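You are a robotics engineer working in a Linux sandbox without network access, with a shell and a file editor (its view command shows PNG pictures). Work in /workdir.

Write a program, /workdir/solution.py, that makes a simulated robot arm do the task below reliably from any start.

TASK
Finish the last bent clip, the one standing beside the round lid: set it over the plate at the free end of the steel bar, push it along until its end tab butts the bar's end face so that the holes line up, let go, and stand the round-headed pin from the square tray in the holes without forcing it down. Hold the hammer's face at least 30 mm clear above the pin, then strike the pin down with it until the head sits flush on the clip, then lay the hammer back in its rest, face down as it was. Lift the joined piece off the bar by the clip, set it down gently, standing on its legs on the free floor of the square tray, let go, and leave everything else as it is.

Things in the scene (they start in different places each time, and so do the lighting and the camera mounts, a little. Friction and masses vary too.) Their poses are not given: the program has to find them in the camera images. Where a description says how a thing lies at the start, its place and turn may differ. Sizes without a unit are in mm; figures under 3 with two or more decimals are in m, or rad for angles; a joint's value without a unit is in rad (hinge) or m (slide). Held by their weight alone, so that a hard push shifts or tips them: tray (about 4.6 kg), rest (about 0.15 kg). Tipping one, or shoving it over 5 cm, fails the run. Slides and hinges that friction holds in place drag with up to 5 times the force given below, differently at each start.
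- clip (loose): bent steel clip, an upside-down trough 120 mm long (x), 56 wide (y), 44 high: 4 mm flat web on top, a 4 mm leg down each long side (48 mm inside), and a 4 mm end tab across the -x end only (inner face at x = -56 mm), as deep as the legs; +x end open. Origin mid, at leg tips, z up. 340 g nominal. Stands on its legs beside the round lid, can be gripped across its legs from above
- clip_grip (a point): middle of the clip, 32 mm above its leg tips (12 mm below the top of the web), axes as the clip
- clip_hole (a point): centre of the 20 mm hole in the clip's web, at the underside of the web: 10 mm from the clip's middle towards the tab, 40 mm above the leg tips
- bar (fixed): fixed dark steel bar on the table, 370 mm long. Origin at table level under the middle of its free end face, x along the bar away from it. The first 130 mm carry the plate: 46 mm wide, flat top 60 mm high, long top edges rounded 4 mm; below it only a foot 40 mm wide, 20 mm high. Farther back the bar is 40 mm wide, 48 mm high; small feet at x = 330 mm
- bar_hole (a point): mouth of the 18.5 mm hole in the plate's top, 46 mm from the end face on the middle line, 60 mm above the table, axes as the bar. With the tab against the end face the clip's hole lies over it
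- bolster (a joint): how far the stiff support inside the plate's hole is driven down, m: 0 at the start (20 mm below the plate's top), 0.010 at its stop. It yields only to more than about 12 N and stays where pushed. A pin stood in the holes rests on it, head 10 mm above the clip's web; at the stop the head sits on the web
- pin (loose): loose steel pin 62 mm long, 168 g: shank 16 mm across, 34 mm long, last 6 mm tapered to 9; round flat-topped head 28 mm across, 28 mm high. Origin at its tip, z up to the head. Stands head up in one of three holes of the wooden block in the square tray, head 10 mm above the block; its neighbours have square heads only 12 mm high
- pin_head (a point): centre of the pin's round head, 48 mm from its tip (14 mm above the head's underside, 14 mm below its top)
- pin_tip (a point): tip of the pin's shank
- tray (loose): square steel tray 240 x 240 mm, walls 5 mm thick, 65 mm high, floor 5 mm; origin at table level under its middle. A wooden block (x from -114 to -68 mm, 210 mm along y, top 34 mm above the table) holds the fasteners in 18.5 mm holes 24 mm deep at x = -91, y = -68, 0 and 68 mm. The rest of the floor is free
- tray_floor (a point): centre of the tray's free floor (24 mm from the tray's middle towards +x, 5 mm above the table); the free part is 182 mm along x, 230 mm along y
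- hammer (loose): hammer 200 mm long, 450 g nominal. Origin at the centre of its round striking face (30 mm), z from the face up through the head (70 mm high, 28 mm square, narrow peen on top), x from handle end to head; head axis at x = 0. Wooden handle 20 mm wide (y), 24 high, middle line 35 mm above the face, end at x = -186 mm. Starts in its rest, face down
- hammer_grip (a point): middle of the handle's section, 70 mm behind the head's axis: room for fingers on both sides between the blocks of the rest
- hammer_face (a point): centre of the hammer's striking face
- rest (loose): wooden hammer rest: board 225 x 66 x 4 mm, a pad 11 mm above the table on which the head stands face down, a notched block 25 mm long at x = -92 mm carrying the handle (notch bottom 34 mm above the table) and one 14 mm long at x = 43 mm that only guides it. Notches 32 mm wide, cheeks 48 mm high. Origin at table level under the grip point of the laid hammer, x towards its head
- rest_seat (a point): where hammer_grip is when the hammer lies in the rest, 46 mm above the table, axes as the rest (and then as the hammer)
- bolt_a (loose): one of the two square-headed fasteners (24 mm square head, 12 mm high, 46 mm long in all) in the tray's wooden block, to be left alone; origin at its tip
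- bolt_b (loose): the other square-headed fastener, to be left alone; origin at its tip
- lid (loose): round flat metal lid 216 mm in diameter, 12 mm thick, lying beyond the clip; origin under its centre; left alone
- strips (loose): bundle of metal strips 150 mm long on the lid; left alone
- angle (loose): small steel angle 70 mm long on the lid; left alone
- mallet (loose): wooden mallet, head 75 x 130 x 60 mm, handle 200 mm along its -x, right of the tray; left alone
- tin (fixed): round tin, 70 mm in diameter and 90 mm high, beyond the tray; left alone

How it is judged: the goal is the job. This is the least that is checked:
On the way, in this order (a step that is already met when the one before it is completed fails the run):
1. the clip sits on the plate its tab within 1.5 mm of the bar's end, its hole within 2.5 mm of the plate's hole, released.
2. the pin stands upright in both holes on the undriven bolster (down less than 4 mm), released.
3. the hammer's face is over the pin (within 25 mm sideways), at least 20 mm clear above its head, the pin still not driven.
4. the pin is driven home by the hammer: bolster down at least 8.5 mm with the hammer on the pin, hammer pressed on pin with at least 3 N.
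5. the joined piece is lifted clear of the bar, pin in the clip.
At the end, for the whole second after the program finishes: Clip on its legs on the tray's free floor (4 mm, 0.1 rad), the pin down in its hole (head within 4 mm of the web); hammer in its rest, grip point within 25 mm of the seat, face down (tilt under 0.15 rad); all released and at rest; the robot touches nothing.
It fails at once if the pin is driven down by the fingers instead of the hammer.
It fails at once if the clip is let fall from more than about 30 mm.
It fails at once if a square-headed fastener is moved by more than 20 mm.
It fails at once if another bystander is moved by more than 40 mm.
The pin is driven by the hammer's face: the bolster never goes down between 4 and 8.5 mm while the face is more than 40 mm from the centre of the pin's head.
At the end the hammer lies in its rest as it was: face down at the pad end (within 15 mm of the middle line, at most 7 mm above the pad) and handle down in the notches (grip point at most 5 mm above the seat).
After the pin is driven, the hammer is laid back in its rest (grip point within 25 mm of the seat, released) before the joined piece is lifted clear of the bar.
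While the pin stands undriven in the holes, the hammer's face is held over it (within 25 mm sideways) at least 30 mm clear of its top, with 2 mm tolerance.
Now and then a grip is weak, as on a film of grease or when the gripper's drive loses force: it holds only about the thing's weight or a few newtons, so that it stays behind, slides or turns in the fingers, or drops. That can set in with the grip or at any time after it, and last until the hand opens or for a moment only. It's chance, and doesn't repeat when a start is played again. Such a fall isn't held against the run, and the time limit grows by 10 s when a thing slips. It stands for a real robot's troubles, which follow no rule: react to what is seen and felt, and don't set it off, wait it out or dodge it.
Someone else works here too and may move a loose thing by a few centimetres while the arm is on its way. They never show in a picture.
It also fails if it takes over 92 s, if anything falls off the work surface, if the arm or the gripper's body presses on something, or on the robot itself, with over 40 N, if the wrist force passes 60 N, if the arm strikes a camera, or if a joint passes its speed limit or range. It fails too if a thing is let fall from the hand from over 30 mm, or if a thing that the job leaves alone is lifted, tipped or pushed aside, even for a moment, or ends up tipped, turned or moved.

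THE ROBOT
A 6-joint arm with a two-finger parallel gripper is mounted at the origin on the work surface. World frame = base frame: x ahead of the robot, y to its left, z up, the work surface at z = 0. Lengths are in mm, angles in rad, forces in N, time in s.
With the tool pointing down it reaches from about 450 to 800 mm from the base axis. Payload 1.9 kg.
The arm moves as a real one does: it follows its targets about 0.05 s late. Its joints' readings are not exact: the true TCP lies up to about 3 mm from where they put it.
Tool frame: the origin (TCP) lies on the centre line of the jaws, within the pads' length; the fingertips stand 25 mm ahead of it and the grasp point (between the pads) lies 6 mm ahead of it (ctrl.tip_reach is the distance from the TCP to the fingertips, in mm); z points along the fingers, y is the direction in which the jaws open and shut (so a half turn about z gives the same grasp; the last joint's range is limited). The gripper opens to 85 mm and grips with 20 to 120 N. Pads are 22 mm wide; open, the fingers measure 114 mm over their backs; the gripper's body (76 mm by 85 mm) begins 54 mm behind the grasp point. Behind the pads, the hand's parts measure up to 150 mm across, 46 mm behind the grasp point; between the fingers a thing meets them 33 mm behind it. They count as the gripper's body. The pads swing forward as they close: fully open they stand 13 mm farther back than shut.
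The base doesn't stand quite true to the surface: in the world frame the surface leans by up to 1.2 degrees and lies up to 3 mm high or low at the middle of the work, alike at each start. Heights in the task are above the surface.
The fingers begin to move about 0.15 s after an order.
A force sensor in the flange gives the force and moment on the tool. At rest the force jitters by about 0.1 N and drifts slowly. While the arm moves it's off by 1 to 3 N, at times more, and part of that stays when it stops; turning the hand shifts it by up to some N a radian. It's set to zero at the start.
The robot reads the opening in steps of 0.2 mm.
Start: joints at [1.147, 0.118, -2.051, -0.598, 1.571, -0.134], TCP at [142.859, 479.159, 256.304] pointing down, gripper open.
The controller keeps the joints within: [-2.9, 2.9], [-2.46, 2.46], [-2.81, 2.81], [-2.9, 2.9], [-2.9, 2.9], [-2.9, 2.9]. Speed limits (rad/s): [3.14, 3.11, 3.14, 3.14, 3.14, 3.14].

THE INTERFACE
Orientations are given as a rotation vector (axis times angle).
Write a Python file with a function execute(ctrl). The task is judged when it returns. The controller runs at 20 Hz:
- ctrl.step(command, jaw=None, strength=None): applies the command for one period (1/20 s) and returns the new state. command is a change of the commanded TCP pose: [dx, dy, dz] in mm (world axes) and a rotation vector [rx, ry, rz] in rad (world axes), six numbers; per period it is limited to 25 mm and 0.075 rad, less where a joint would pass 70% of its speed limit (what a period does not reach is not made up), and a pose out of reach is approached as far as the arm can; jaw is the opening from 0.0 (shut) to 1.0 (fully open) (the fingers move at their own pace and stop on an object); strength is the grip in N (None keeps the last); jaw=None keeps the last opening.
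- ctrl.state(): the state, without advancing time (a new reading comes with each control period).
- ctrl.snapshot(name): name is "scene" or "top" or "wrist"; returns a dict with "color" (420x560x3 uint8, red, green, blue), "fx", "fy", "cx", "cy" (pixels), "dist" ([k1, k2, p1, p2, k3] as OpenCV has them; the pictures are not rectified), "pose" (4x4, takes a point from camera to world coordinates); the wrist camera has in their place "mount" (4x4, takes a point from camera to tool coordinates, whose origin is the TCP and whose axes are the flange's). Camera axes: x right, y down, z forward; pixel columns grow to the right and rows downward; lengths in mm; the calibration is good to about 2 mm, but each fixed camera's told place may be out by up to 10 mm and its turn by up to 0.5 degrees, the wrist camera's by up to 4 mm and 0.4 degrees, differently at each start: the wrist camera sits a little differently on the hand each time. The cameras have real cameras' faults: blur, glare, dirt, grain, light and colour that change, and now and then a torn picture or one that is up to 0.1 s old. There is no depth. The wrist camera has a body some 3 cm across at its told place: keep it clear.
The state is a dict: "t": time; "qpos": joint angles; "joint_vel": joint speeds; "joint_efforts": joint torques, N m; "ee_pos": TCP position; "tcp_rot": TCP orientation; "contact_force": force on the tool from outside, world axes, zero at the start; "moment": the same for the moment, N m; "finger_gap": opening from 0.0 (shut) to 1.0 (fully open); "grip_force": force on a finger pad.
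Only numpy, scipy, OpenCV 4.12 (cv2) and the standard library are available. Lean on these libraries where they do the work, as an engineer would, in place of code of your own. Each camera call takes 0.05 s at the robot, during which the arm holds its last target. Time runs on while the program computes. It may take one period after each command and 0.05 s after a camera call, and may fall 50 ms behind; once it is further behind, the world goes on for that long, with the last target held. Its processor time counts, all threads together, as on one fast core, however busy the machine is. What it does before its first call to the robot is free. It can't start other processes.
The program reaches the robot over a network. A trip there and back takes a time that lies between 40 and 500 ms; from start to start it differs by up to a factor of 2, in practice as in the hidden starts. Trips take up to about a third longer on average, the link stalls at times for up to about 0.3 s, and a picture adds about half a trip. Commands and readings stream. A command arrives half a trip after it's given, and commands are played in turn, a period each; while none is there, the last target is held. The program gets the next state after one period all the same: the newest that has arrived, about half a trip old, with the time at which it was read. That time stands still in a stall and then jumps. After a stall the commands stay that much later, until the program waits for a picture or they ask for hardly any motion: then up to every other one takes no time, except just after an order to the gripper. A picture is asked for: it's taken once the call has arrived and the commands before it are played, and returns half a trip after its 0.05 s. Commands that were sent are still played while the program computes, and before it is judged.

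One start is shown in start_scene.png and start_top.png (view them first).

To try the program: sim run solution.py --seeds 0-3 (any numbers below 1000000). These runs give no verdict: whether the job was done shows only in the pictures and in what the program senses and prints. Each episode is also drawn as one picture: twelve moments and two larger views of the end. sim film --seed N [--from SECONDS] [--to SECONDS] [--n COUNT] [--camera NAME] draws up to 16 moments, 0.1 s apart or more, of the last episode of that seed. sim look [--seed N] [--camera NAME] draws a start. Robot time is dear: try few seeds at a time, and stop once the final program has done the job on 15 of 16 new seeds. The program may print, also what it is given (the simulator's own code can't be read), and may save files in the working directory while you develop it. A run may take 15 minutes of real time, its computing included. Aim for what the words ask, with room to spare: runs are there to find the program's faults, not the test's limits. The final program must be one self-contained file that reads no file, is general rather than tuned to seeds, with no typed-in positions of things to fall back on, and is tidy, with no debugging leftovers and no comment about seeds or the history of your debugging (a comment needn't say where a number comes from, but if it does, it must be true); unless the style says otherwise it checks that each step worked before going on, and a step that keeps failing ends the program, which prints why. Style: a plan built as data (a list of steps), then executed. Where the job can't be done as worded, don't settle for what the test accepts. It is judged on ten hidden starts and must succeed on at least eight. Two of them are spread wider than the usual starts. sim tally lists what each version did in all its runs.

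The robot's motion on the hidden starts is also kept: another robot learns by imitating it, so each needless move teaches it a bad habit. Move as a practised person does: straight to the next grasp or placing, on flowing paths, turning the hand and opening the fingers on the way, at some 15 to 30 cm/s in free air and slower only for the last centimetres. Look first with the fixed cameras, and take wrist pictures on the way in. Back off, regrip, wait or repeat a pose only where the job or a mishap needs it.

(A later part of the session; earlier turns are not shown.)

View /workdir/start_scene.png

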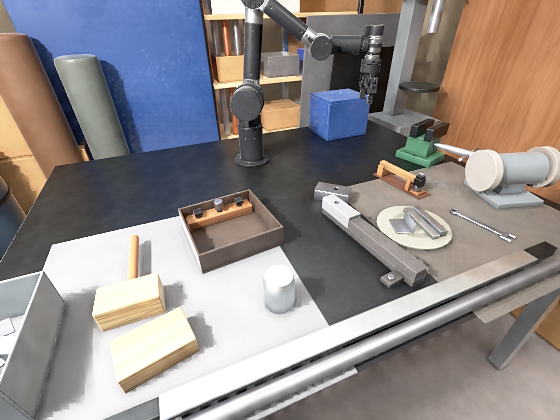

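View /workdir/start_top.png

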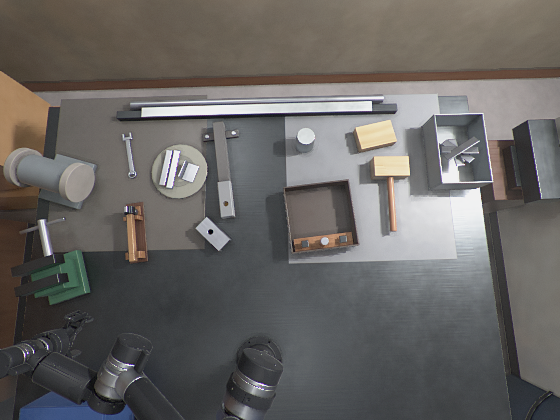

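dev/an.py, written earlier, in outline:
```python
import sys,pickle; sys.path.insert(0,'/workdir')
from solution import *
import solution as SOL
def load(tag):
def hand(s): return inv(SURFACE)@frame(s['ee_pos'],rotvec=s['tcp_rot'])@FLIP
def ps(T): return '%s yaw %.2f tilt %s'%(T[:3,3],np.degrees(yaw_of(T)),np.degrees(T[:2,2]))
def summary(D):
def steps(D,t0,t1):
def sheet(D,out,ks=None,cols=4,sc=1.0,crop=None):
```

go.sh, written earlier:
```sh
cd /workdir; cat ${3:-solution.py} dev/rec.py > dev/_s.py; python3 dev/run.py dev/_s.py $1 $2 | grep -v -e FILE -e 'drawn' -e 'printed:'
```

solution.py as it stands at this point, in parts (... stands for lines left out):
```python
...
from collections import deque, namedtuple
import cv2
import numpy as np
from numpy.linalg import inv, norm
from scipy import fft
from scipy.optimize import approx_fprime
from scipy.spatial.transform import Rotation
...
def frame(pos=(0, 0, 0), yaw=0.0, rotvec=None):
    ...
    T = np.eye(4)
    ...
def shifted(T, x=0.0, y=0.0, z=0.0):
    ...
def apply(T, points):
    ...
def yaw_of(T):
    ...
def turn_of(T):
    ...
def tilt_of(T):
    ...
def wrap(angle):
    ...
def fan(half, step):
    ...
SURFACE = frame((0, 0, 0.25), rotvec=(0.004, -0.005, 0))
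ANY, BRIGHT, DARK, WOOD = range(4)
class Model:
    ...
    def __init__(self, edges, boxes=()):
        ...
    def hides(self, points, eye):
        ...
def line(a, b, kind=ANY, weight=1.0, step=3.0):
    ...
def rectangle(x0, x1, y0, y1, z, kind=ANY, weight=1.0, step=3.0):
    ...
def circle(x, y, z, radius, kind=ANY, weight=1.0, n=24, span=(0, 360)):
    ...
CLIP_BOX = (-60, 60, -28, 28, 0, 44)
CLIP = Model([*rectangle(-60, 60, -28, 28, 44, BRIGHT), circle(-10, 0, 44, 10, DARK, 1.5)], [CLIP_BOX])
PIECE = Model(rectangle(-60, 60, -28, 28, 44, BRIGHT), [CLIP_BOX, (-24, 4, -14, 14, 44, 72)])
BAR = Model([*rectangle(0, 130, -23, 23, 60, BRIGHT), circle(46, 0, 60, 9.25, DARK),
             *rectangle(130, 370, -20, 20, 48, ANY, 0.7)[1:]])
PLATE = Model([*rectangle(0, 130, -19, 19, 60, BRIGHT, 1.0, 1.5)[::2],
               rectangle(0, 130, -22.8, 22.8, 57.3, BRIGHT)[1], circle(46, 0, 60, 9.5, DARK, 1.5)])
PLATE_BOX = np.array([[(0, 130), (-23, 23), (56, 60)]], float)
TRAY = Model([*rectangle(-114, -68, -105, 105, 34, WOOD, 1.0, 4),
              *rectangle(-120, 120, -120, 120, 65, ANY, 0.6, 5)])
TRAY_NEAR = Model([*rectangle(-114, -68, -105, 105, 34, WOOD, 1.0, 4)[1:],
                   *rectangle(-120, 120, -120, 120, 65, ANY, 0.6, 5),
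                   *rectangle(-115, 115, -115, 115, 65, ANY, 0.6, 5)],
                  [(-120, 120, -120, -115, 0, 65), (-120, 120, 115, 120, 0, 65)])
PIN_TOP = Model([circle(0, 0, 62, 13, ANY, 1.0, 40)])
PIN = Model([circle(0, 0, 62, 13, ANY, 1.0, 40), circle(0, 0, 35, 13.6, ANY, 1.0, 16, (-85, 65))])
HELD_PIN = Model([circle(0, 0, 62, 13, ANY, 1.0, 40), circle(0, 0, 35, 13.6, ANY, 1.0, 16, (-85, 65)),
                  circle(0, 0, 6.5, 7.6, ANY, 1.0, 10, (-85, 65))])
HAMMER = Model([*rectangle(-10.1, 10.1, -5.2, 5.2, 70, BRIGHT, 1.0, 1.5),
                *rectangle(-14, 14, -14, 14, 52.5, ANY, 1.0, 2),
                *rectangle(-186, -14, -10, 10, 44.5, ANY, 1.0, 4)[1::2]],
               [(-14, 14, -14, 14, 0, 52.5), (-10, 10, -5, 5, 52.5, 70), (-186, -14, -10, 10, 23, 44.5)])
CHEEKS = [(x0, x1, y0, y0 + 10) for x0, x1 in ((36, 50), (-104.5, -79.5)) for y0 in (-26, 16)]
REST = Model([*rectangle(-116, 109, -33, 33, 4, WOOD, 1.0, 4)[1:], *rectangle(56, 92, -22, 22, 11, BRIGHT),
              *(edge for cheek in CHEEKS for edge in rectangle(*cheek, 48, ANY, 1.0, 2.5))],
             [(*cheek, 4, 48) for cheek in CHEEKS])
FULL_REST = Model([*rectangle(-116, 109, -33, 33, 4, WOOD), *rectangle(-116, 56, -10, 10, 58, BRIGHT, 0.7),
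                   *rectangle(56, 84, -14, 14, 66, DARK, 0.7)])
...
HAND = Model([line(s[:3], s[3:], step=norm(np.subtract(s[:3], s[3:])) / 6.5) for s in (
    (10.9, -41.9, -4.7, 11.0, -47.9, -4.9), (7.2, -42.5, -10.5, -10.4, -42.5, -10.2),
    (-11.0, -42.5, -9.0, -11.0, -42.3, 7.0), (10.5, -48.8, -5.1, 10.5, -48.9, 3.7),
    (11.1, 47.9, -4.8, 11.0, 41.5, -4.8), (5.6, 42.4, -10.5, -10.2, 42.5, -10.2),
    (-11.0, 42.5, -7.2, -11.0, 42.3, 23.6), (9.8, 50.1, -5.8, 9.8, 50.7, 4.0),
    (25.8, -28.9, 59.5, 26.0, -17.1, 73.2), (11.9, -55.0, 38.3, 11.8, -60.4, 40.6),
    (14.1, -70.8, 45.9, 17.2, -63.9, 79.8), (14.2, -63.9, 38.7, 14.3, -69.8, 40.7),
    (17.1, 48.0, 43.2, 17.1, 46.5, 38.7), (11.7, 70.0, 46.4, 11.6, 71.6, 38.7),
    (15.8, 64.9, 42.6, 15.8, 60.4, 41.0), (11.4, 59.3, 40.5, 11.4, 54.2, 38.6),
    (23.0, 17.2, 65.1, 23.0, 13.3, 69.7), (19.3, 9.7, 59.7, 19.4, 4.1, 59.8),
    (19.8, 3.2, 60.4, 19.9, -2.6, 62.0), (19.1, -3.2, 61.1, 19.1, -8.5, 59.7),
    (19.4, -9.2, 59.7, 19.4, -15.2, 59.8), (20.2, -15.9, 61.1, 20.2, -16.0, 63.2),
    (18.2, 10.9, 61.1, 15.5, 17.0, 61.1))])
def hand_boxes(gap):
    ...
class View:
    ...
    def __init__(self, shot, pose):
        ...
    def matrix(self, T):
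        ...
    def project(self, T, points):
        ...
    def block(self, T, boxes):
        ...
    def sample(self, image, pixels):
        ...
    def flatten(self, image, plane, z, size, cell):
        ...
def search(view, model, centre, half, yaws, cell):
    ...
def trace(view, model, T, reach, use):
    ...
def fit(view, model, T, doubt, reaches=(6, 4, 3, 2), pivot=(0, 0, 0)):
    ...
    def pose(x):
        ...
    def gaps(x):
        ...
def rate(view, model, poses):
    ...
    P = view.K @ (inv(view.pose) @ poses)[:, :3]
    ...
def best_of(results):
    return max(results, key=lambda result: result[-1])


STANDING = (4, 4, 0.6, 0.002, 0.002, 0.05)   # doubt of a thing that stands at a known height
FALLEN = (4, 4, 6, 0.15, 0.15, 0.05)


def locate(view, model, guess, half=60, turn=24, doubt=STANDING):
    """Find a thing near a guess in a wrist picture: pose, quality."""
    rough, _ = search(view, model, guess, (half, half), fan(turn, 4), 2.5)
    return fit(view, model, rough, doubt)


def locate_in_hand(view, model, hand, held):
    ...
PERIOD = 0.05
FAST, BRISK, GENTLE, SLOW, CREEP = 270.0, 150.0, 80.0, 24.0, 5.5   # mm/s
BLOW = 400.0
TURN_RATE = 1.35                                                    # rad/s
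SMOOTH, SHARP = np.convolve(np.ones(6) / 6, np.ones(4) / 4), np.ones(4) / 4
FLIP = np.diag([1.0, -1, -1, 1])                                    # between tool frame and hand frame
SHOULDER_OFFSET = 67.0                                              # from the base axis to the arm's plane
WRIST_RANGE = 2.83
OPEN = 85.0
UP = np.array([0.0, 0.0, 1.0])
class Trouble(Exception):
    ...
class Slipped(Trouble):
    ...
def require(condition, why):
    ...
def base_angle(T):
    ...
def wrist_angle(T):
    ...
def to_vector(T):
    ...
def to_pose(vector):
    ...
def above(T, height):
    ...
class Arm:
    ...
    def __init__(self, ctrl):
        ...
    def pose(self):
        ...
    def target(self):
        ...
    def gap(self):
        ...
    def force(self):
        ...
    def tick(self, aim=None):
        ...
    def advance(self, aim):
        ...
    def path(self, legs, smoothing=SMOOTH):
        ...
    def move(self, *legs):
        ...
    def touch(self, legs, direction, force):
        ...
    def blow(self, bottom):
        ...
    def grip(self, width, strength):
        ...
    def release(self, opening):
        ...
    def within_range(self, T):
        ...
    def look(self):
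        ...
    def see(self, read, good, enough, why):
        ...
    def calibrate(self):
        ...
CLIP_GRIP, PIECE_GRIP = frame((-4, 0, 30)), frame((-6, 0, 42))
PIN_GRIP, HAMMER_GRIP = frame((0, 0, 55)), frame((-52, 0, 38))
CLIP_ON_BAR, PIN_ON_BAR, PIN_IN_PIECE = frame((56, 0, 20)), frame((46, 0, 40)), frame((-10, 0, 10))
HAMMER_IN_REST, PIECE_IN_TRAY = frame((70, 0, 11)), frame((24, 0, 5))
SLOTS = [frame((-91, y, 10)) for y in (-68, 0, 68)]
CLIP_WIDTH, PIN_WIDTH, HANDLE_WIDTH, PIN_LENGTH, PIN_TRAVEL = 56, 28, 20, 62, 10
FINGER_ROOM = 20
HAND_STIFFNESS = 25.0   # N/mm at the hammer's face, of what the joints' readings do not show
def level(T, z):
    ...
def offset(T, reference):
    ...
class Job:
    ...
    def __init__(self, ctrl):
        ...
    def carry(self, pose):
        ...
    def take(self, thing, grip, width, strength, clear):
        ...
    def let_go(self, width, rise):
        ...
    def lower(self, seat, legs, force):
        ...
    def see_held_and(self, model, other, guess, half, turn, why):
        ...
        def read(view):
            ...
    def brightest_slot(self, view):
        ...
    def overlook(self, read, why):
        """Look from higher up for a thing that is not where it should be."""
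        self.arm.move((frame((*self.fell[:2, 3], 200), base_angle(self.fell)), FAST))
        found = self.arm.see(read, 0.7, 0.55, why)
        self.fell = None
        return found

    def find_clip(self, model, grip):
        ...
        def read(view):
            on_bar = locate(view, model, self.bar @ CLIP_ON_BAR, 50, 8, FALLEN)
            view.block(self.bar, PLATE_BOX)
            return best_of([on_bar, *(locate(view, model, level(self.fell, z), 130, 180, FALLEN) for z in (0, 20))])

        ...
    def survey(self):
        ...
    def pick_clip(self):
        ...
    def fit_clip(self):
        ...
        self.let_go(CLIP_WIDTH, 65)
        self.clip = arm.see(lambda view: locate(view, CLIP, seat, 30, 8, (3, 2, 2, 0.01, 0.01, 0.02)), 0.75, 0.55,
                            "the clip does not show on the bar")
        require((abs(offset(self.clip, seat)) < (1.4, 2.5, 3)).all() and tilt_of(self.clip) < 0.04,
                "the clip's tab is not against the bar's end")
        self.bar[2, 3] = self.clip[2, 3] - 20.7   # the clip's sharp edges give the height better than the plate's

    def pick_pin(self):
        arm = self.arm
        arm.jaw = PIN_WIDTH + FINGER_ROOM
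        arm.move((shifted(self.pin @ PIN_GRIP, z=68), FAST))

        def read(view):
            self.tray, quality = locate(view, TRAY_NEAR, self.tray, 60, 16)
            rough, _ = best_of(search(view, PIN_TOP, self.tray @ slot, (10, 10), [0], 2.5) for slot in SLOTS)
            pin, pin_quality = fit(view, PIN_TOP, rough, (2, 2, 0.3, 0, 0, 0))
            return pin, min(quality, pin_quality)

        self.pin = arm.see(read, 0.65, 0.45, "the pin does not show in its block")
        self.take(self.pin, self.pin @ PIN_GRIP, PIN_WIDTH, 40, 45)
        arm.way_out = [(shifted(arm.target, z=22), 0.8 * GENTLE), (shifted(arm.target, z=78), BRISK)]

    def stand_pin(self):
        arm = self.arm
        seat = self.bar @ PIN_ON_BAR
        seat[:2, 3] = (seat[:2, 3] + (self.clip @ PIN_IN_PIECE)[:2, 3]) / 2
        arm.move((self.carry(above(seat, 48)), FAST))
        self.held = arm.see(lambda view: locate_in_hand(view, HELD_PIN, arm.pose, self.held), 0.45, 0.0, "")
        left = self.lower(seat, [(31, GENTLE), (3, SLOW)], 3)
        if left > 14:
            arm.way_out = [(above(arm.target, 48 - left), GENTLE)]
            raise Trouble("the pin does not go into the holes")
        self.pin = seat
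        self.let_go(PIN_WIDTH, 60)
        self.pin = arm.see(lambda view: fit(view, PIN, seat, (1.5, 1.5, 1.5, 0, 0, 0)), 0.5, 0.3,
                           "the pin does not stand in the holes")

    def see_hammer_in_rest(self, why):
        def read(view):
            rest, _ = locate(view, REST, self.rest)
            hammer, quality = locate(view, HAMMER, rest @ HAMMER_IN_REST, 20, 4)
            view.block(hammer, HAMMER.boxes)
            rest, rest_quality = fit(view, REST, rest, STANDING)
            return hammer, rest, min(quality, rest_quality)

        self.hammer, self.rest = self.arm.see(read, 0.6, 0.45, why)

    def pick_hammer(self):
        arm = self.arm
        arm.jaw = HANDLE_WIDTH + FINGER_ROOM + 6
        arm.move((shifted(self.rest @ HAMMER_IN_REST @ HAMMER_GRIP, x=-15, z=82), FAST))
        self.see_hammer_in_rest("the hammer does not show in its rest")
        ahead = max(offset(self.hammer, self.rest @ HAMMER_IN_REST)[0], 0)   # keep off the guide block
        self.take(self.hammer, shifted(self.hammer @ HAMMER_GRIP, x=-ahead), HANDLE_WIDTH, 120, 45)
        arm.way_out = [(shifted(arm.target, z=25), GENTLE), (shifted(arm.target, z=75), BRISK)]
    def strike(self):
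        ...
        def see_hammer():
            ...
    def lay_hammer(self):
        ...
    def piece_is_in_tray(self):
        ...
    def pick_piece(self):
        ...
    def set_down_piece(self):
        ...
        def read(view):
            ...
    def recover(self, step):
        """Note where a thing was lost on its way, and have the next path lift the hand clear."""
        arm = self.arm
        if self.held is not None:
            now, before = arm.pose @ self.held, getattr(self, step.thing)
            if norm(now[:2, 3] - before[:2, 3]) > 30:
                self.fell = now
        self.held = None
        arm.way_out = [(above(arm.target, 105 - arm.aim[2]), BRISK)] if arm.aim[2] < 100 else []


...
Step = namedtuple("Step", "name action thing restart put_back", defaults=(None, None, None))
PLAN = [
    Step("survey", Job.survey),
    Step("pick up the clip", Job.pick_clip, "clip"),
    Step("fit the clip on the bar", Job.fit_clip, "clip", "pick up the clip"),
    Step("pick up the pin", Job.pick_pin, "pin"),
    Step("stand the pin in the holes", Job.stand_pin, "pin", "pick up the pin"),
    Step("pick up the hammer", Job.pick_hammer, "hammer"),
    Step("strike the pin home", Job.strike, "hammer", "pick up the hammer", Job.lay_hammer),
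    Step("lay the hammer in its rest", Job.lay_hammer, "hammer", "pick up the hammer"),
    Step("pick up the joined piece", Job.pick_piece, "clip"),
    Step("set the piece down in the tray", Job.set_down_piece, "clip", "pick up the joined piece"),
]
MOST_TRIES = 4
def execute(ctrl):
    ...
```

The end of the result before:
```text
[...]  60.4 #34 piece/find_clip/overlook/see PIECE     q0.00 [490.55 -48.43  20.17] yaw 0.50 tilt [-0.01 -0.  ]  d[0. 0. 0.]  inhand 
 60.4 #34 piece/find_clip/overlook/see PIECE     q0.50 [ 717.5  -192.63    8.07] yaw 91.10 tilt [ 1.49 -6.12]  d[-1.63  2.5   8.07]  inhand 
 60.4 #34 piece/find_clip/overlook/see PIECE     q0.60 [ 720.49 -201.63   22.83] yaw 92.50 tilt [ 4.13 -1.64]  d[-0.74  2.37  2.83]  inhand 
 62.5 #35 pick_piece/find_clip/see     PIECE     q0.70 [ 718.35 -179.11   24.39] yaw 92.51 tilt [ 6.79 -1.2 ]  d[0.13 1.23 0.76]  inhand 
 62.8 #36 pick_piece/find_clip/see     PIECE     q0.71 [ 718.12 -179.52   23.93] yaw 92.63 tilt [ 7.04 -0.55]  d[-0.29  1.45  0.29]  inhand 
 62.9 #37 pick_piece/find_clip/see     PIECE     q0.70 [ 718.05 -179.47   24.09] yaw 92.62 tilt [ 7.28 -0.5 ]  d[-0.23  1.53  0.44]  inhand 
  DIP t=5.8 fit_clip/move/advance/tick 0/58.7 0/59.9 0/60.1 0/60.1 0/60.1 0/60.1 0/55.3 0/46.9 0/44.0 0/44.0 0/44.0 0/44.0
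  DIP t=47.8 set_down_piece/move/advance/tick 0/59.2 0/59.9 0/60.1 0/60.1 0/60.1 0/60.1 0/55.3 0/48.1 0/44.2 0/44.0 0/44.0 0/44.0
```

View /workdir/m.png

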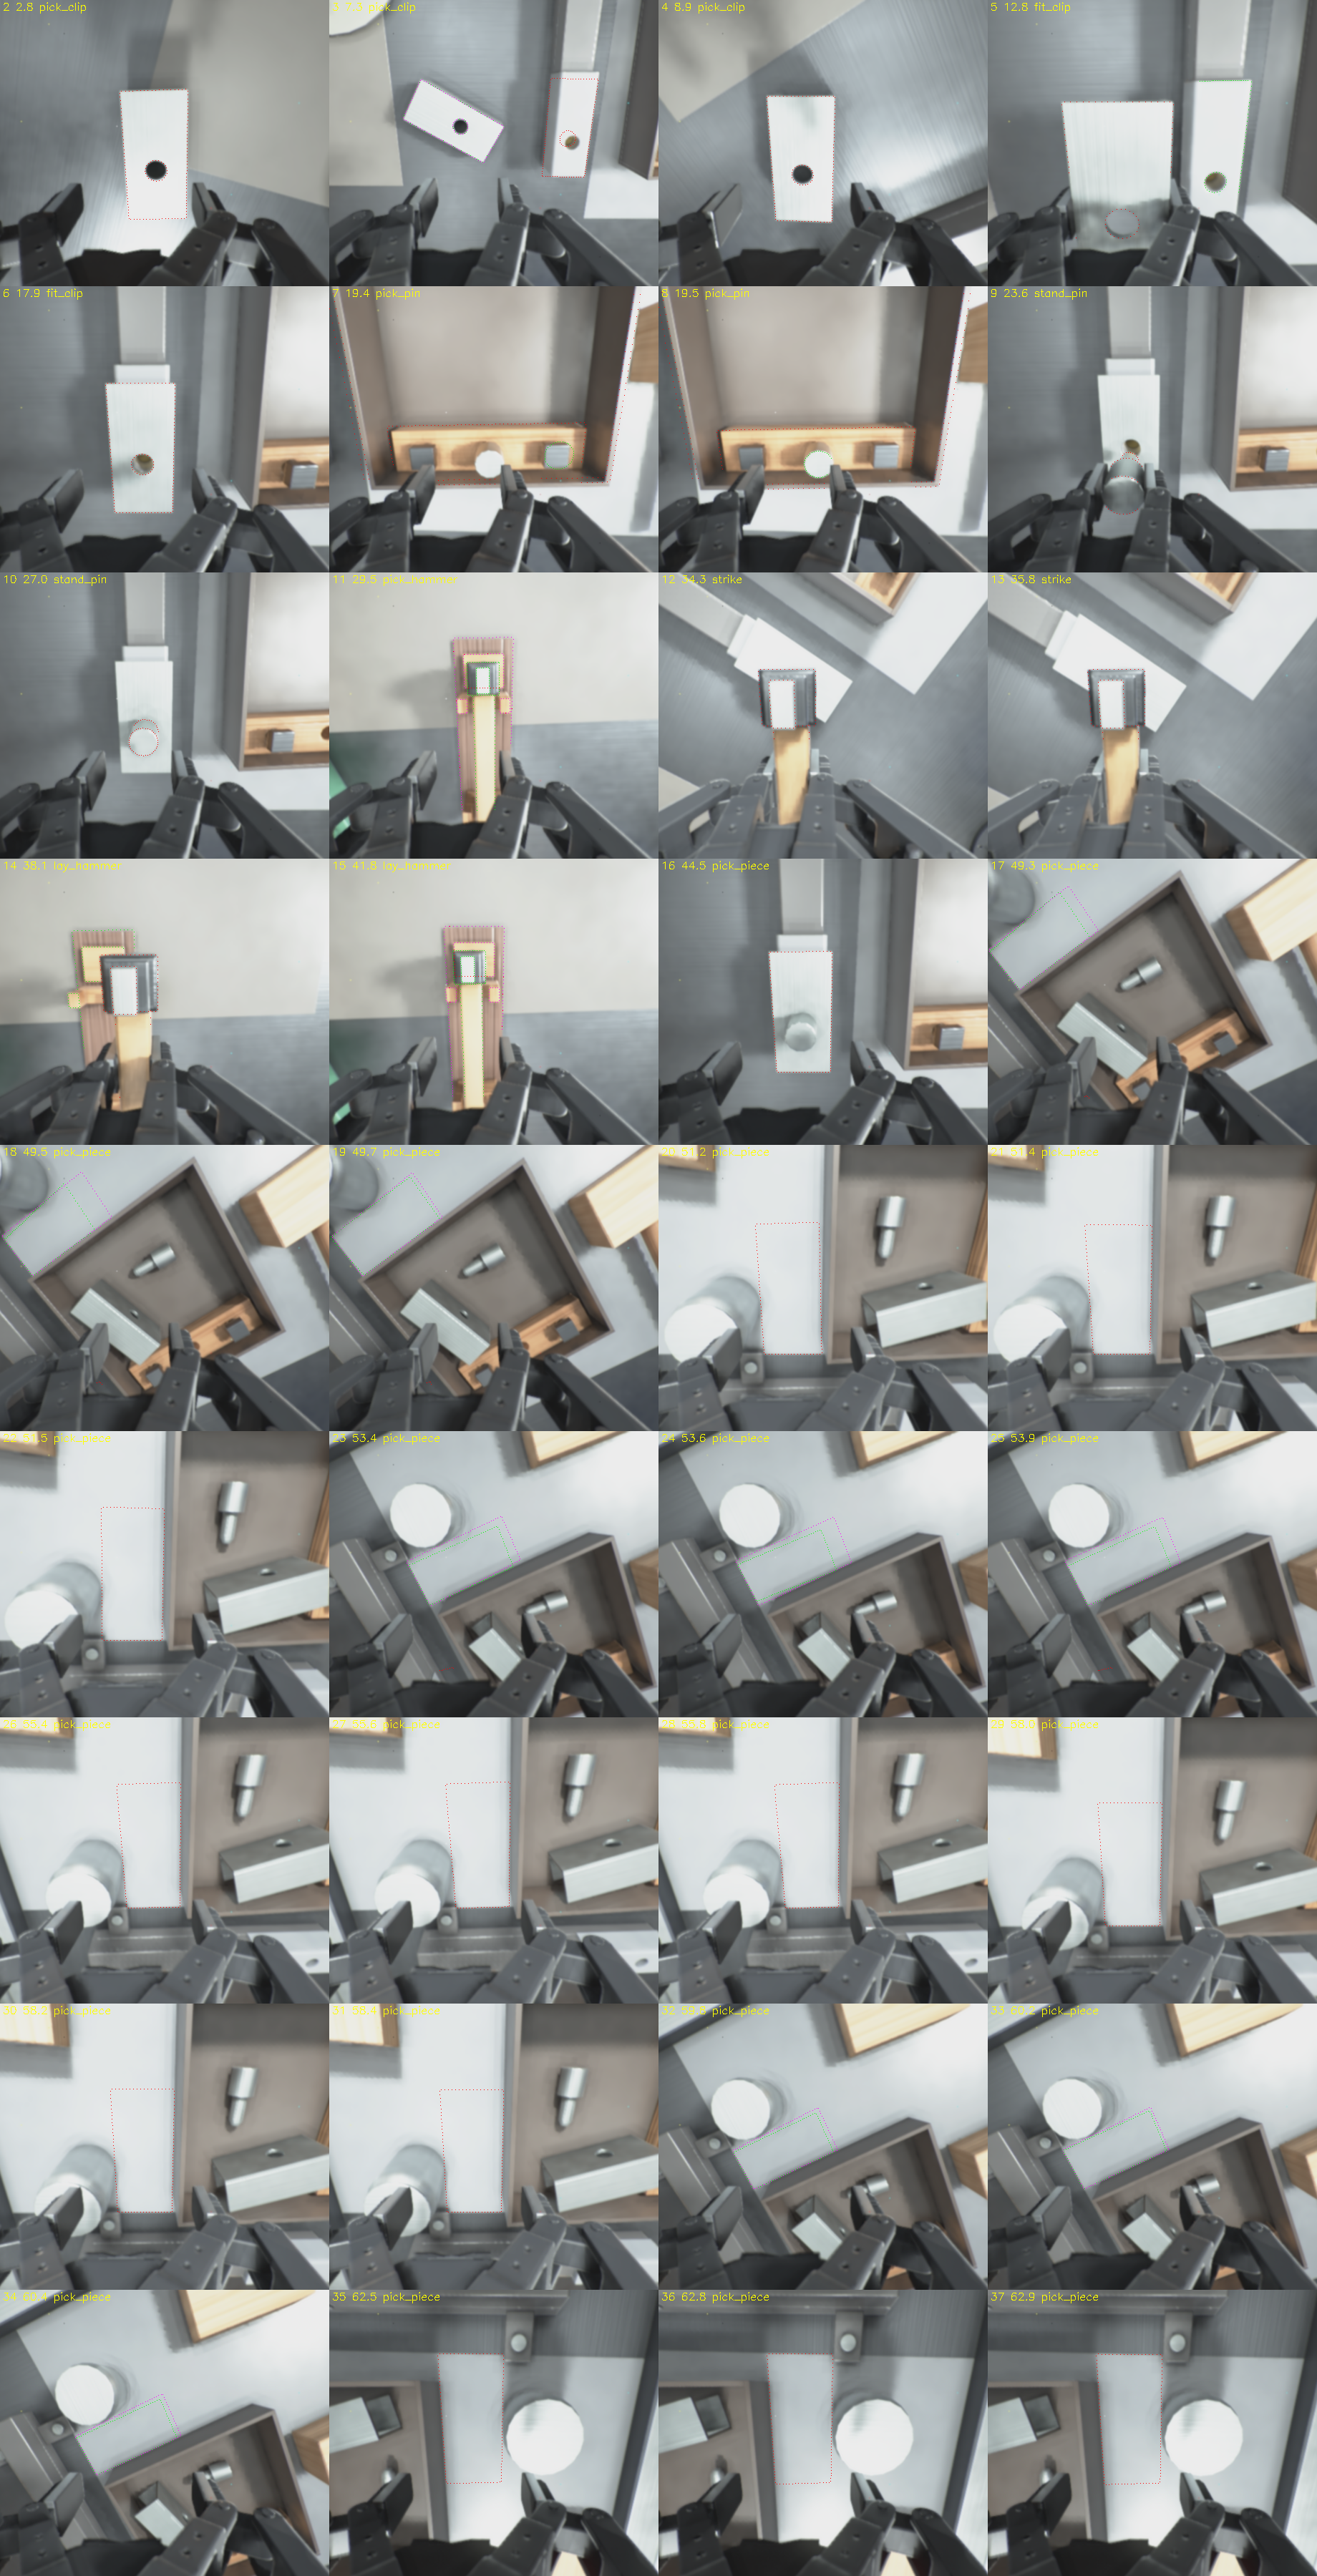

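```bash
cd /workdir && cat > dev/t10.py <<'EOF'
import sys,glob; sys.path.insert(0,'dev')
from an import *
spot = np.r_[circle(0, 0, 62, 4)[0], circle(0, 0, 62, 9)[0]]
for t in sorted(glob.glob('data/[bcf]_*.pkl')):
    t=t[5:-4]; D=load(t)
    R=[f for f in D['fit'] if f[0]=='TRAY'][0]; v=View(D['snap'][1][1],R[2]); R=R[4]
    top=[v.sample(v.rgb,v.project(R@sl,spot))[:,2].mean().round() for sl in SLOTS]
    for f in D['fit']:
        if f[0]=='TRAY_NEAR' and 'pick_pin' in f[7]:
            n,p,s,_,_=D['snap'][f[1]]; h=hand(s); v=View(p,f[2]); v.block(h,hand_boxes(s['finger_gap']*85))
            T,q=locate(v,TRAY_NEAR,R,60,16); o=[]
            for sl in SLOTS:
                r,sc=search(v,PIN_TOP,T@sl,(10,10),[0],2.5); P,pq=fit(v,PIN_TOP,r,(2,2,.3,0,0,0))
                o.append('s%.2f q%.2f b%3.0f d%s'%(sc,pq,v.sample(v.rgb,v.project(P,spot))[:,2].mean(),offset(P,T@sl)[:2].round()))
            print(t,np.array(top),'tray q%.2f z%.1f'%(q,T[2,3]),' | '.join(o))
EOF
python3 dev/t10.py; python3 -c "
import sys; sys.path.insert(0,'dev')
from an import *
D=load('f_105'); sheet(D,'m.png',ks=[7,8],cols=2,sc=1.8)"
```

View /workdir/m.png

```text
b_10 [213. 110. 104.] tray q0.97 z-0.4 s0.69 q1.00 b204 d[-0. -1.] | s0.20 q0.45 b118 d[  8. -10.] | s0.22 q0.41 b 92 d[  5. -10.]
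b_11 [226. 226. 239.] tray q0.90 z-0.3 s0.42 q0.38 b232 d[ 5. 11.] | s0.22 q0.50 b174 d[6. 3.] | s0.65 q0.97 b221 d[-0.  0.]
b_4 [112. 105. 202.] tray q0.95 z-0.2 s0.36 q0.42 b194 d[ 3. 10.] | s0.20 q0.36 b155 d[ 4. -9.] | s0.57 q0.97 b213 d[-0. -1.]
b_5 [224. 126. 113.] tray q0.96 z-0.6 s0.67 q0.97 b155 d[-0. -0.] | s0.12 q0.50 b 91 d[ 7. -6.] | s0.24 q0.44 b 88 d[ 8. -9.]
b_6 [103. 234. 101.] tray q0.75 z-0.9 s0.22 q0.60 b133 d[2. 5.] | s0.54 q0.75 b230 d[-5.  0.] | s0.34 q0.56 b125 d[ 2. -8.]
b_9 [149. 235. 131.] tray q0.99 z-0.5 s0.34 q0.60 b143 d[8. 3.] | s0.64 q1.00 b175 d[-0. -0.] | s0.16 q0.32 b 94 d[8. 9.]
c_100 [231. 127. 109.] tray q0.81 z-1.0 s0.55 q0.88 b205 d[-5. -0.] | s0.31 q0.50 b107 d[ 2. -7.] | s0.26 q0.42 b 97 d[ -2. -11.]
c_101 [111. 105. 198.] tray q0.90 z-0.2 s0.25 q0.47 b137 d[ 4. 11.] | s0.18 q0.52 b125 d[4. 3.] | s0.66 q0.97 b218 d[-1. -0.]
c_102 [159. 148. 228.] tray q0.99 z-0.7 s0.20 q0.60 b121 d[8. 9.] | s0.18 q0.56 b112 d[8. 3.] | s0.62 q1.00 b163 d[-0.  0.]
c_103 [146. 222. 122.] tray q0.97 z-1.1 s0.30 q0.51 b164 d[7. 5.] | s0.39 q0.88 b191 d[-0.  0.] | s0.15 q0.36 b 89 d[11.  8.]
f_104 [233. 130. 117.] tray q0.99 z-0.6 s0.68 q1.00 b212 d[-0. -0.] | s0.25 q0.48 b107 d[ 4. -3.] | s0.24 q0.43 b 95 d[ 4. -9.]
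f_105 [176. 231. 135.] tray q0.61 z2.3 s0.44 q0.57 b193 d[2. 2.] | s0.32 q0.88 b233 d[-5. -2.] | s0.30 q0.64 b127 d[  2. -11.]
f_105 [176. 231. 135.] tray q0.72 z-0.3 s0.45 q0.57 b193 d[2. 3.] | s0.28 q0.79 b233 d[-6. -0.] | s0.23 q0.69 b127 d[ 2. -7.]
```

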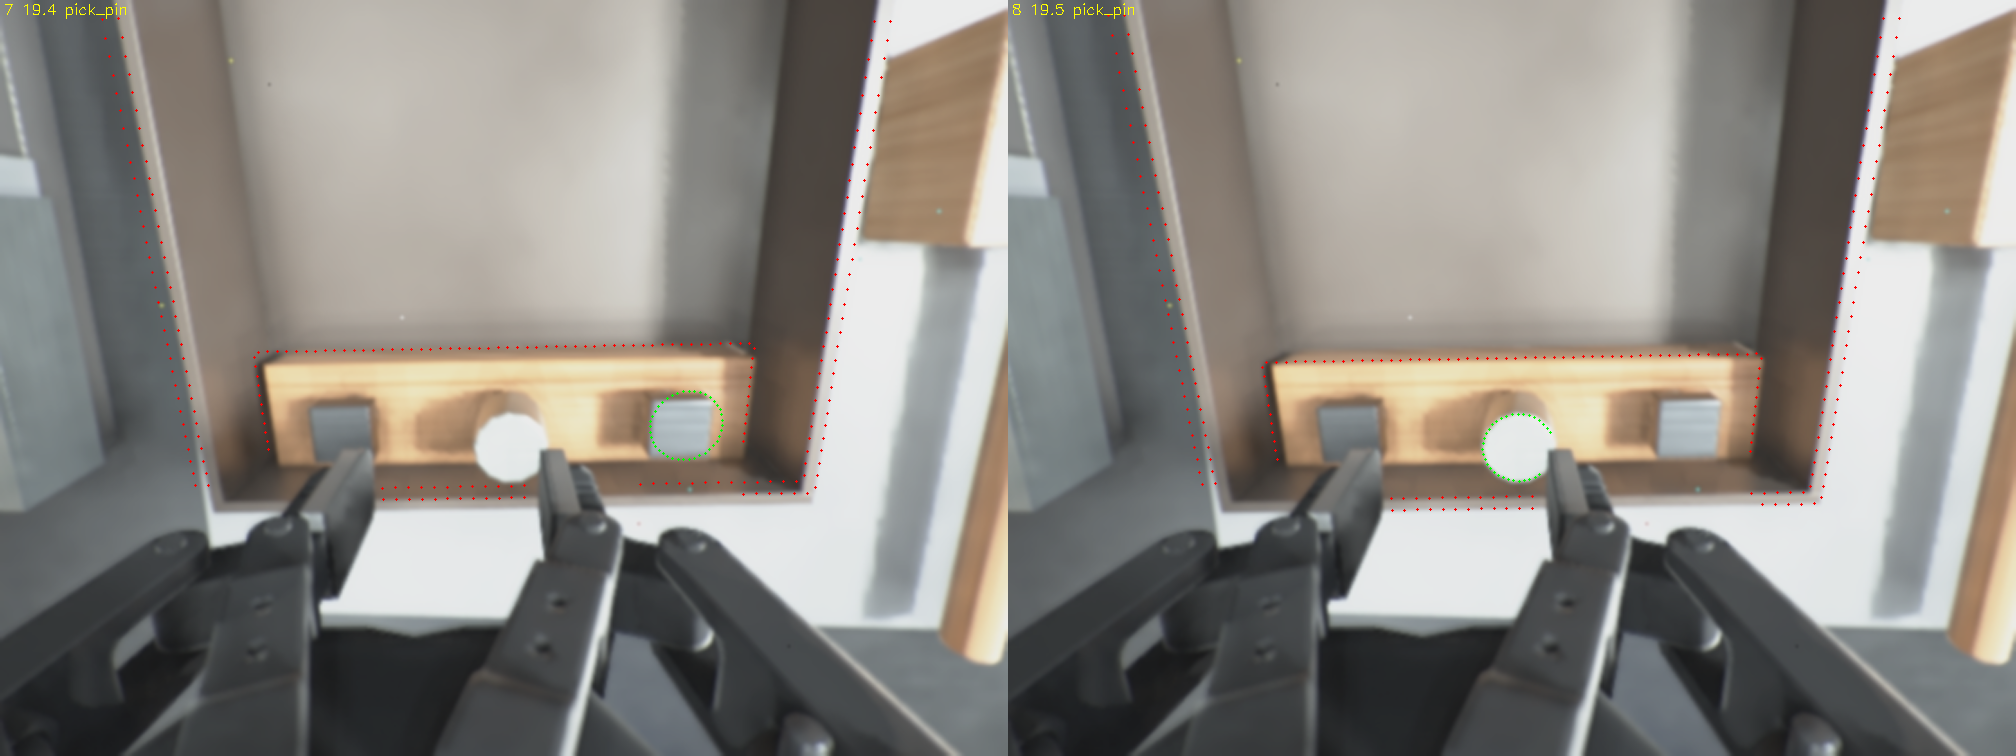

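```bash
cd /workdir && python3 - <<'EOF'
s=open('solution.py').read()
def rep(a,b):
    global s
    assert s.count(a)==1,(s.count(a),a)
    s=s.replace(a,b)
rep('''    return fit(view, model, rough, doubt)
''','''    return fit_around(view, model, rough, doubt)
''')
rep('''def locate(view''','''def fit_around(view, model, rough, doubt):
    """Fit from the rough pose and, if that is poor, from beside it: a parallel edge may have misled it."""
    first = fit(view, model, rough, doubt)
    beside = ((-5, 0), (5, 0), (0, -5), (0, 5)) if first[1] < 0.85 else ()
    return best_of([first, *(fit(view, model, shifted(rough, *xy), doubt) for xy in beside)])


def locate(view''')
rep('''PIN = Model([circle(0, 0, 62, 13, ANY, 1.0, 40), circle(0, 0, 35, 13.6, ANY, 1.0, 16, (-85, 65))])
HELD''','''BOLT_TOP = Model(rectangle(-12, 12, -12, 12, 46, ANY, 1.0, 2))
PIN = Model([circle(0, 0, 62, 13, ANY, 1.0, 40), circle(0, 0, 35, 13.6, ANY, 1.0, 16, (-85, 65))])
HELD''')
open('solution.py','w').write(s)
EOF
cat > dev/t10.py <<'EOF'
import sys,glob,time; sys.path.insert(0,'dev')
from an import *
for t in sorted(glob.glob('data/[bcdf]_*.pkl')):
    t=t[5:-4]; D=load(t)
    R=[f for f in D['fit'] if f[0]=='TRAY'][0]; R=R[4]
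    for f in D['fit']:
        if f[0]=='TRAY_NEAR' and 'pick_pin' in f[7]:
            n,p,s,_,_=D['snap'][f[1]]; h=hand(s); v=View(p,f[2]); v.block(h,hand_boxes(s['finger_gap']*85))
            t0=time.time(); T,q=locate(v,TRAY_NEAR,R,60,16); o=[]
            for sl in SLOTS:
                P,pq=fit_around(v,PIN_TOP,T@sl,(2,2,.3,0,0,0)); B,bq=fit_around(v,BOLT_TOP,T@sl,(2,2,.3,0,0,.1))
                o.append('pin %.2f bolt %.2f d%s'%(pq,bq,offset(P,T@sl)[:2].round()))
            print(t,'tray q%.2f z%.1f'%(q,T[2,3]),' | '.join(o),'%.2f s'%(time.time()-t0))
EOF
python3 dev/t10.py
```

```text
b_10 tray q0.97 z-0.4 pin 1.00 bolt 0.52 d[-0. -1.] | pin 0.58 bolt 0.90 d[ 4. -6.] | pin 0.40 bolt 0.92 d[ 5. -6.] 0.20 s
b_11 tray q0.90 z-0.3 pin 0.35 bolt 1.00 d[3. 3.] | pin 0.55 bolt 0.78 d[6. 3.] | pin 0.97 bolt 0.42 d[-0.  0.] 0.17 s
b_4 tray q0.95 z-0.2 pin 0.45 bolt 0.77 d[3. 7.] | pin 0.50 bolt 0.79 d[3. 5.] | pin 0.97 bolt 0.49 d[-0. -1.] 0.21 s
b_5 tray q0.96 z-0.6 pin 0.97 bolt 0.42 d[-0. -0.] | pin 0.44 bolt 0.96 d[ 5. -4.] | pin 0.38 bolt 0.71 d[ 3. -8.] 0.18 s
b_6 tray q0.75 z-0.9 pin 0.57 bolt 0.94 d[2. 5.] | pin 0.75 bolt 0.52 d[-5.  0.] | pin 0.60 bolt 0.85 d[ 1. -4.] 0.32 s
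b_9 tray q0.99 z-0.5 pin 0.55 bolt 0.81 d[8. 3.] | pin 1.00 bolt 0.43 d[-0. -0.] | pin 0.60 bolt 0.91 d[ 4. -8.] 0.19 s
c_100 tray q0.94 z-0.8 pin 0.88 bolt 0.43 d[-0. -0.] | pin 0.47 bolt 0.96 d[ 3. -5.] | pin 0.36 bolt 0.96 d[1. 9.] 0.21 s
c_101 tray q0.90 z-0.2 pin 0.46 bolt 0.98 d[4. 2.] | pin 0.54 bolt 0.98 d[6. 2.] | pin 0.97 bolt 0.53 d[-1. -0.] 0.17 s
c_102 tray q0.99 z-0.7 pin 0.35 bolt 0.96 d[6. 3.] | pin 0.50 bolt 0.95 d[7. 3.] | pin 1.00 bolt 0.48 d[-0.  0.] 0.15 s
c_103 tray q0.97 z-1.1 pin 0.49 bolt 1.00 d[3. 5.] | pin 0.88 bolt 0.52 d[-0.  0.] | pin 0.54 bolt 0.93 d[ 4. -5.] 0.15 s
f_104 tray q0.99 z-0.6 pin 1.00 bolt 0.43 d[-0. -0.] | pin 0.55 bolt 0.96 d[ 3. -6.] | pin 0.40 bolt 0.90 d[ 4. -8.] 0.15 s
f_105 tray q0.81 z-1.0 pin 0.55 bolt 0.96 d[-4.  3.] | pin 0.76 bolt 0.56 d[-6.  0.] | pin 0.69 bolt 0.88 d[ 2. -7.] 0.27 s
f_105 tray q0.82 z-1.0 pin 0.55 bolt 0.96 d[2. 3.] | pin 0.79 bolt 0.58 d[-6.  0.] | pin 0.65 bolt 0.91 d[ 2. -7.] 0.18 s
```

```bash
cd /workdir && python3 - <<'EOF'
s=open('solution.py').read()
def rep(a,b):
    global s
    assert s.count(a)==1,(s.count(a),a)
    s=s.replace(a,b)
def between(a,b,new):
    global s
    i=s.index(a); j=s.index(b,i); s=s[:i]+new+s[j:]
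between("    def pick_pin","    def see_hammer_in_rest",'''    def pick_pin(self):
        arm = self.arm
        if self.fell is not None:
            require(norm(offset(self.fell, self.bar @ PIN_ON_BAR)[:2]) < 10, "the pin fell where it cannot stand")
            self.fell = None   # it may have dropped into the holes: the next step looks there
            return
        arm.jaw = PIN_WIDTH + FINGER_ROOM
        arm.move((shifted(self.pin @ PIN_GRIP, x=-12, z=68), FAST))

        def read(view):
            self.tray, quality = locate(view, TRAY_NEAR, self.tray, 60, 16)
            for slot in sorted((self.tray @ slot for slot in SLOTS), key=lambda T: norm(offset(T, self.pin))):
                pin, _ = fit_around(view, PIN_TOP, slot, (4, 4, 0.3, 0, 0, 0))
                pin, roundness = fit(view, PIN_TOP, pin, (4, 4, 0.3, 0, 0, 0), (3, 2))
                if roundness > fit_around(view, BOLT_TOP, slot, (4, 4, 0.3, 0, 0, 0.1))[1] + 0.05:
                    return pin, min(quality + 0.1, roundness)
            return None, 0.0

        self.pin = arm.see(read, 0.7, 0.55, "the pin does not show in its block")
        self.take(self.pin, self.pin @ PIN_GRIP, PIN_WIDTH, 40, 45)
        arm.way_out = [(shifted(arm.target, z=22), 0.8 * GENTLE), (shifted(arm.target, z=78), BRISK)]

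    def stand_pin(self):
        arm = self.arm
        seat = self.bar @ PIN_ON_BAR
        seat[:2, 3] = (seat[:2, 3] + (self.clip @ PIN_IN_PIECE)[:2, 3]) / 2
        if self.held is not None:
            arm.move((self.carry(above(seat, 48)), FAST))
            held, quality = locate_in_hand(arm.look(), HELD_PIN, arm.pose, self.held)
            if quality > 0.4:
                self.held = held
            left = self.lower(seat, [(31, GENTLE), (3, SLOW)], 3)
            if left > 14:
                arm.way_out = [(above(arm.target, 48 - left), GENTLE)]
                raise Trouble("the pin does not go into the holes")
            self.let_go(PIN_WIDTH, 60)
        else:
            arm.jaw = PIN_WIDTH + FINGER_ROOM
            arm.move((shifted(seat @ PIN_GRIP, z=60), BRISK))
        arm.see(lambda view: fit(view, PIN, seat, (1.5, 1.5, 1.5, 0, 0, 0)), 0.5, 0.3,
                "the pin does not stand in the holes")

''')
rep("found = self.arm.see(read, 0.7, 0.55, why)","found = self.arm.see(read, 0.85, 0.75, why)")
rep('''            return best_of([on_bar, *(locate(view, model, level(self.fell, z), 130, 180, FALLEN) for z in (0, 20))])''',
'''            turn = 180 if model is CLIP else 88   # the piece's outline does not tell its ends apart
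            return best_of([on_bar, *(locate(view, model, level(self.fell, z), 130, turn, FALLEN) for z in (0, 20))])''')
rep('''            if norm(now[:2, 3] - before[:2, 3]) > 30:''','''            if norm(now[:2, 3] - before[:2, 3]) > 30:''')
open('solution.py','w').write(s)
EOF
cat > dev/q.py <<'EOF'
import sys; sys.path.insert(0,'dev')
from an import *
for t in sys.argv[1:]:
    D=load(t); best={}
    for f in D['fit']:
        k=(f[1],f[0]); best[k]=max(best.get(k,0),f[5])
    print(t,' '.join('%d%s:%.2f'%(k[0],k[1][:6].lower(),v) for k,v in best.items() if k[0]!=1))
    print('   touch',' '.join('%s:%s/%.1f'%(r[4].split('/')[0][:7],'T' if r[0] else '-',r[1][2,3]) for r in D['touch'])); events(D)
EOF
bash dev/go.sh 106-109 d; python3 dev/q.py d_106 d_107 d_108 d_109
```

```text
seed 106: ran (48.81 s, 0.51 s of it while the program computed)
  peaks (forces smoothed over 0.04 s; joint_speed as a share of its limit): {'wrist_N': 21.47, 'joint_speed': 0.66}
    blow 9.8 -1.67 0.02
    Done after 47.5 s.
seed 107: ran (72.9 s, 0.99 s of it while the program computed)
  peaks (forces smoothed over 0.04 s; joint_speed as a share of its limit): {'wrist_N': 20.62, 'joint_speed': 0.62}
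    blow 10.9 -3.0 0.023
    49.7 s, set the piece down in the tray: the piece does not stand on the tray's floor
    57.0 s, set the piece down in the tray: the piece does not stand on the tray's floor
    64.5 s, set the piece down in the tray: the piece does not stand on the tray's floor
    71.6 s, set the piece down in the tray: the piece does not stand on the tray's floor
    Giving up: could not set the piece down in the tray in 4 tries.
seed 108: ran (48.83 s, 0.85 s of it while the program computed)
  peaks (forces smoothed over 0.04 s; joint_speed as a share of its limit): {'wrist_N': 30.35, 'joint_speed': 0.44}; upsets: ['clip was moved 27 mm at 1.3 s']
    blow 33.3 -0.75 0.011
    Done after 47.5 s.
seed 109: ran (51.38 s, 0.72 s of it while the program computed)
  peaks (forces smoothed over 0.04 s; joint_speed as a share of its limit): {'wrist_N': 26.8, 'joint_speed': 0.36}
    blow 12.9 -1.42 0.012
    46.8 s, set the piece down in the tray: the held piece or the tray does not show
    47.9 s, set the piece down in the tray: the held piece or the tray does not show
    48.9 s, set the piece down in the tray: the held piece or the tray does not show
    50.0 s, set the piece down in the tray: the held piece or the tray does not show
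    Giving up: could not set the piece down in the tray in 4 tries.
4 run

d_106 0hand:0.94 2clip:0.98 3clip:0.94 3plate:0.89 4clip:0.97 5tray_n:0.96 5pin_to:1.00 5bolt_t:0.50 6held_p:0.82 7pin:0.83 8rest:0.94 8hammer:0.79 9hammer:0.87 10hammer:0.83 11hammer:0.78 11rest:0.86 12rest:0.98 12hammer:0.84 13piece:1.00 14piece:0.90 14tray_n:0.87 15piece:1.00 15pin:0.80
   touch pick_cl:-/32.8 fit_cli:T/51.5 fit_cli:T/51.9 pick_pi:-/65.1 stand_p:T/95.3 pick_ha:-/49.3 lay_ham:T/50.3 pick_pi:-/63.2 set_dow:T/47.7
  dF pick_clip:6 fit_clip:24 pick_pin:4 stand_pin:11 pick_hammer:18 strike:22 lay_hammer:9 pick_piece:8 set_down_piece:14
d_107 0hand:0.95 2clip:0.87 3clip:0.97 3plate:0.88 4clip:0.92 5tray_n:0.74 5pin_to:0.75 5bolt_t:0.51 6held_p:0.64 7pin:0.72 8rest:0.88 8hammer:0.80 9hammer:0.75 10hammer:0.74 11hammer:0.80 11rest:0.82 12rest:0.88 12hammer:0.88 13piece:1.00 14piece:1.00 14tray_n:0.96 15piece:1.00 15pin:0.76 16piece:1.00 17piece:1.00 17tray_n:0.95 18piece:1.00 18pin:0.70 19piece:1.00 20piece:1.00 20tray_n:0.96 21piece:1.00 21pin:0.59 22piece:1.00 23piece:1.00 23tray_n:0.96 24piece:1.00 24pin:0.66
   touch pick_cl:-/31.1 fit_cli:T/51.3 fit_cli:T/51.6 pick_pi:-/64.0 stand_p:T/94.3 pick_ha:-/48.6 lay_ham:T/49.2 pick_pi:-/64.6 set_dow:T/49.7 pick_pi:-/48.8 set_dow:T/49.2 pick_pi:-/53.7 set_dow:T/49.0 pick_pi:-/48.3 set_dow:T/48.8
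  dF pick_clip:5 fit_clip:23 pick_pin:8 stand_pin:13 pick_hammer:4 strike:12 lay_hammer:16 pick_piece:15 set_down_piece:19
d_108 0hand:0.80 2clip:0.91 3clip:0.95 3plate:0.95 4clip:1.00 5tray_n:0.99 5pin_to:1.00 5bolt_t:0.51 6held_p:0.73 7pin:0.68 8rest:0.89 8hammer:0.75 9hammer:0.79 10hammer:0.77 11hammer:0.75 11rest:0.84 12rest:0.90 12hammer:0.78 13piece:1.00 14piece:0.96 14tray_n:0.87 15piece:1.00 15pin:0.78
   touch pick_cl:-/31.3 fit_cli:T/51.6 fit_cli:-/53.4 pick_pi:-/64.8 stand_p:T/95.3 pick_ha:-/49.0 lay_ham:T/49.3 pick_pi:-/63.5 set_dow:T/52.9
  dF pick_clip:4 fit_clip:9 pick_pin:4 stand_pin:8 pick_hammer:6 strike:35 lay_hammer:13 pick_piece:50 set_down_piece:55
d_109 0hand:0.88 2clip:0.93 3clip:0.98 3plate:1.00 4clip:0.95 5tray_n:1.00 5pin_to:1.00 5bolt_t:0.55 6held_p:0.88 7pin:0.90 8rest:0.87 8hammer:0.85 9hammer:0.80 10hammer:0.84 11hammer:0.80 11rest:0.82 12rest:0.97 12hammer:0.79 13piece:1.00 14piece:0.98 14tray_n:0.32 15piece:0.98 15tray_n:0.32 16piece:0.98 16tray_n:0.31 17piece:0.98 17tray_n:0.29 18piece:0.98 18tray_n:0.29 19piece:0.98 19tray_n:0.31 20piece:0.98 20tray_n:0.32 21piece:0.98 21tray_n:0.30 22piece:0.98 22tray_n:0.30 23piece:0.98 23tray_n:0.33 24piece:0.98 24tray_n:0.30 25piece:0.98 25tray_n:0.31
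   touch pick_cl:-/30.9 fit_cli:T/51.4 fit_cli:T/51.8 pick_pi:-/64.7 stand_p:T/97.6 pick_ha:-/49.0 lay_ham:T/49.5 pick_pi:-/63.1
  DIP t=16.8 stand_pin/move/advance/tick 40/26.6 40/26.6 20/27.1 11/27.5 10/27.5 10/27.5 10/27.5 42/26.4 42/26.4 42/26.4 42/26.4 42/26.4
  dF pick_clip:4 fit_clip:29 pick_pin:7 stand_pin:11 pick_hammer:5 strike:15 lay_hammer:14 pick_piece:23 set_down_piece:30
```

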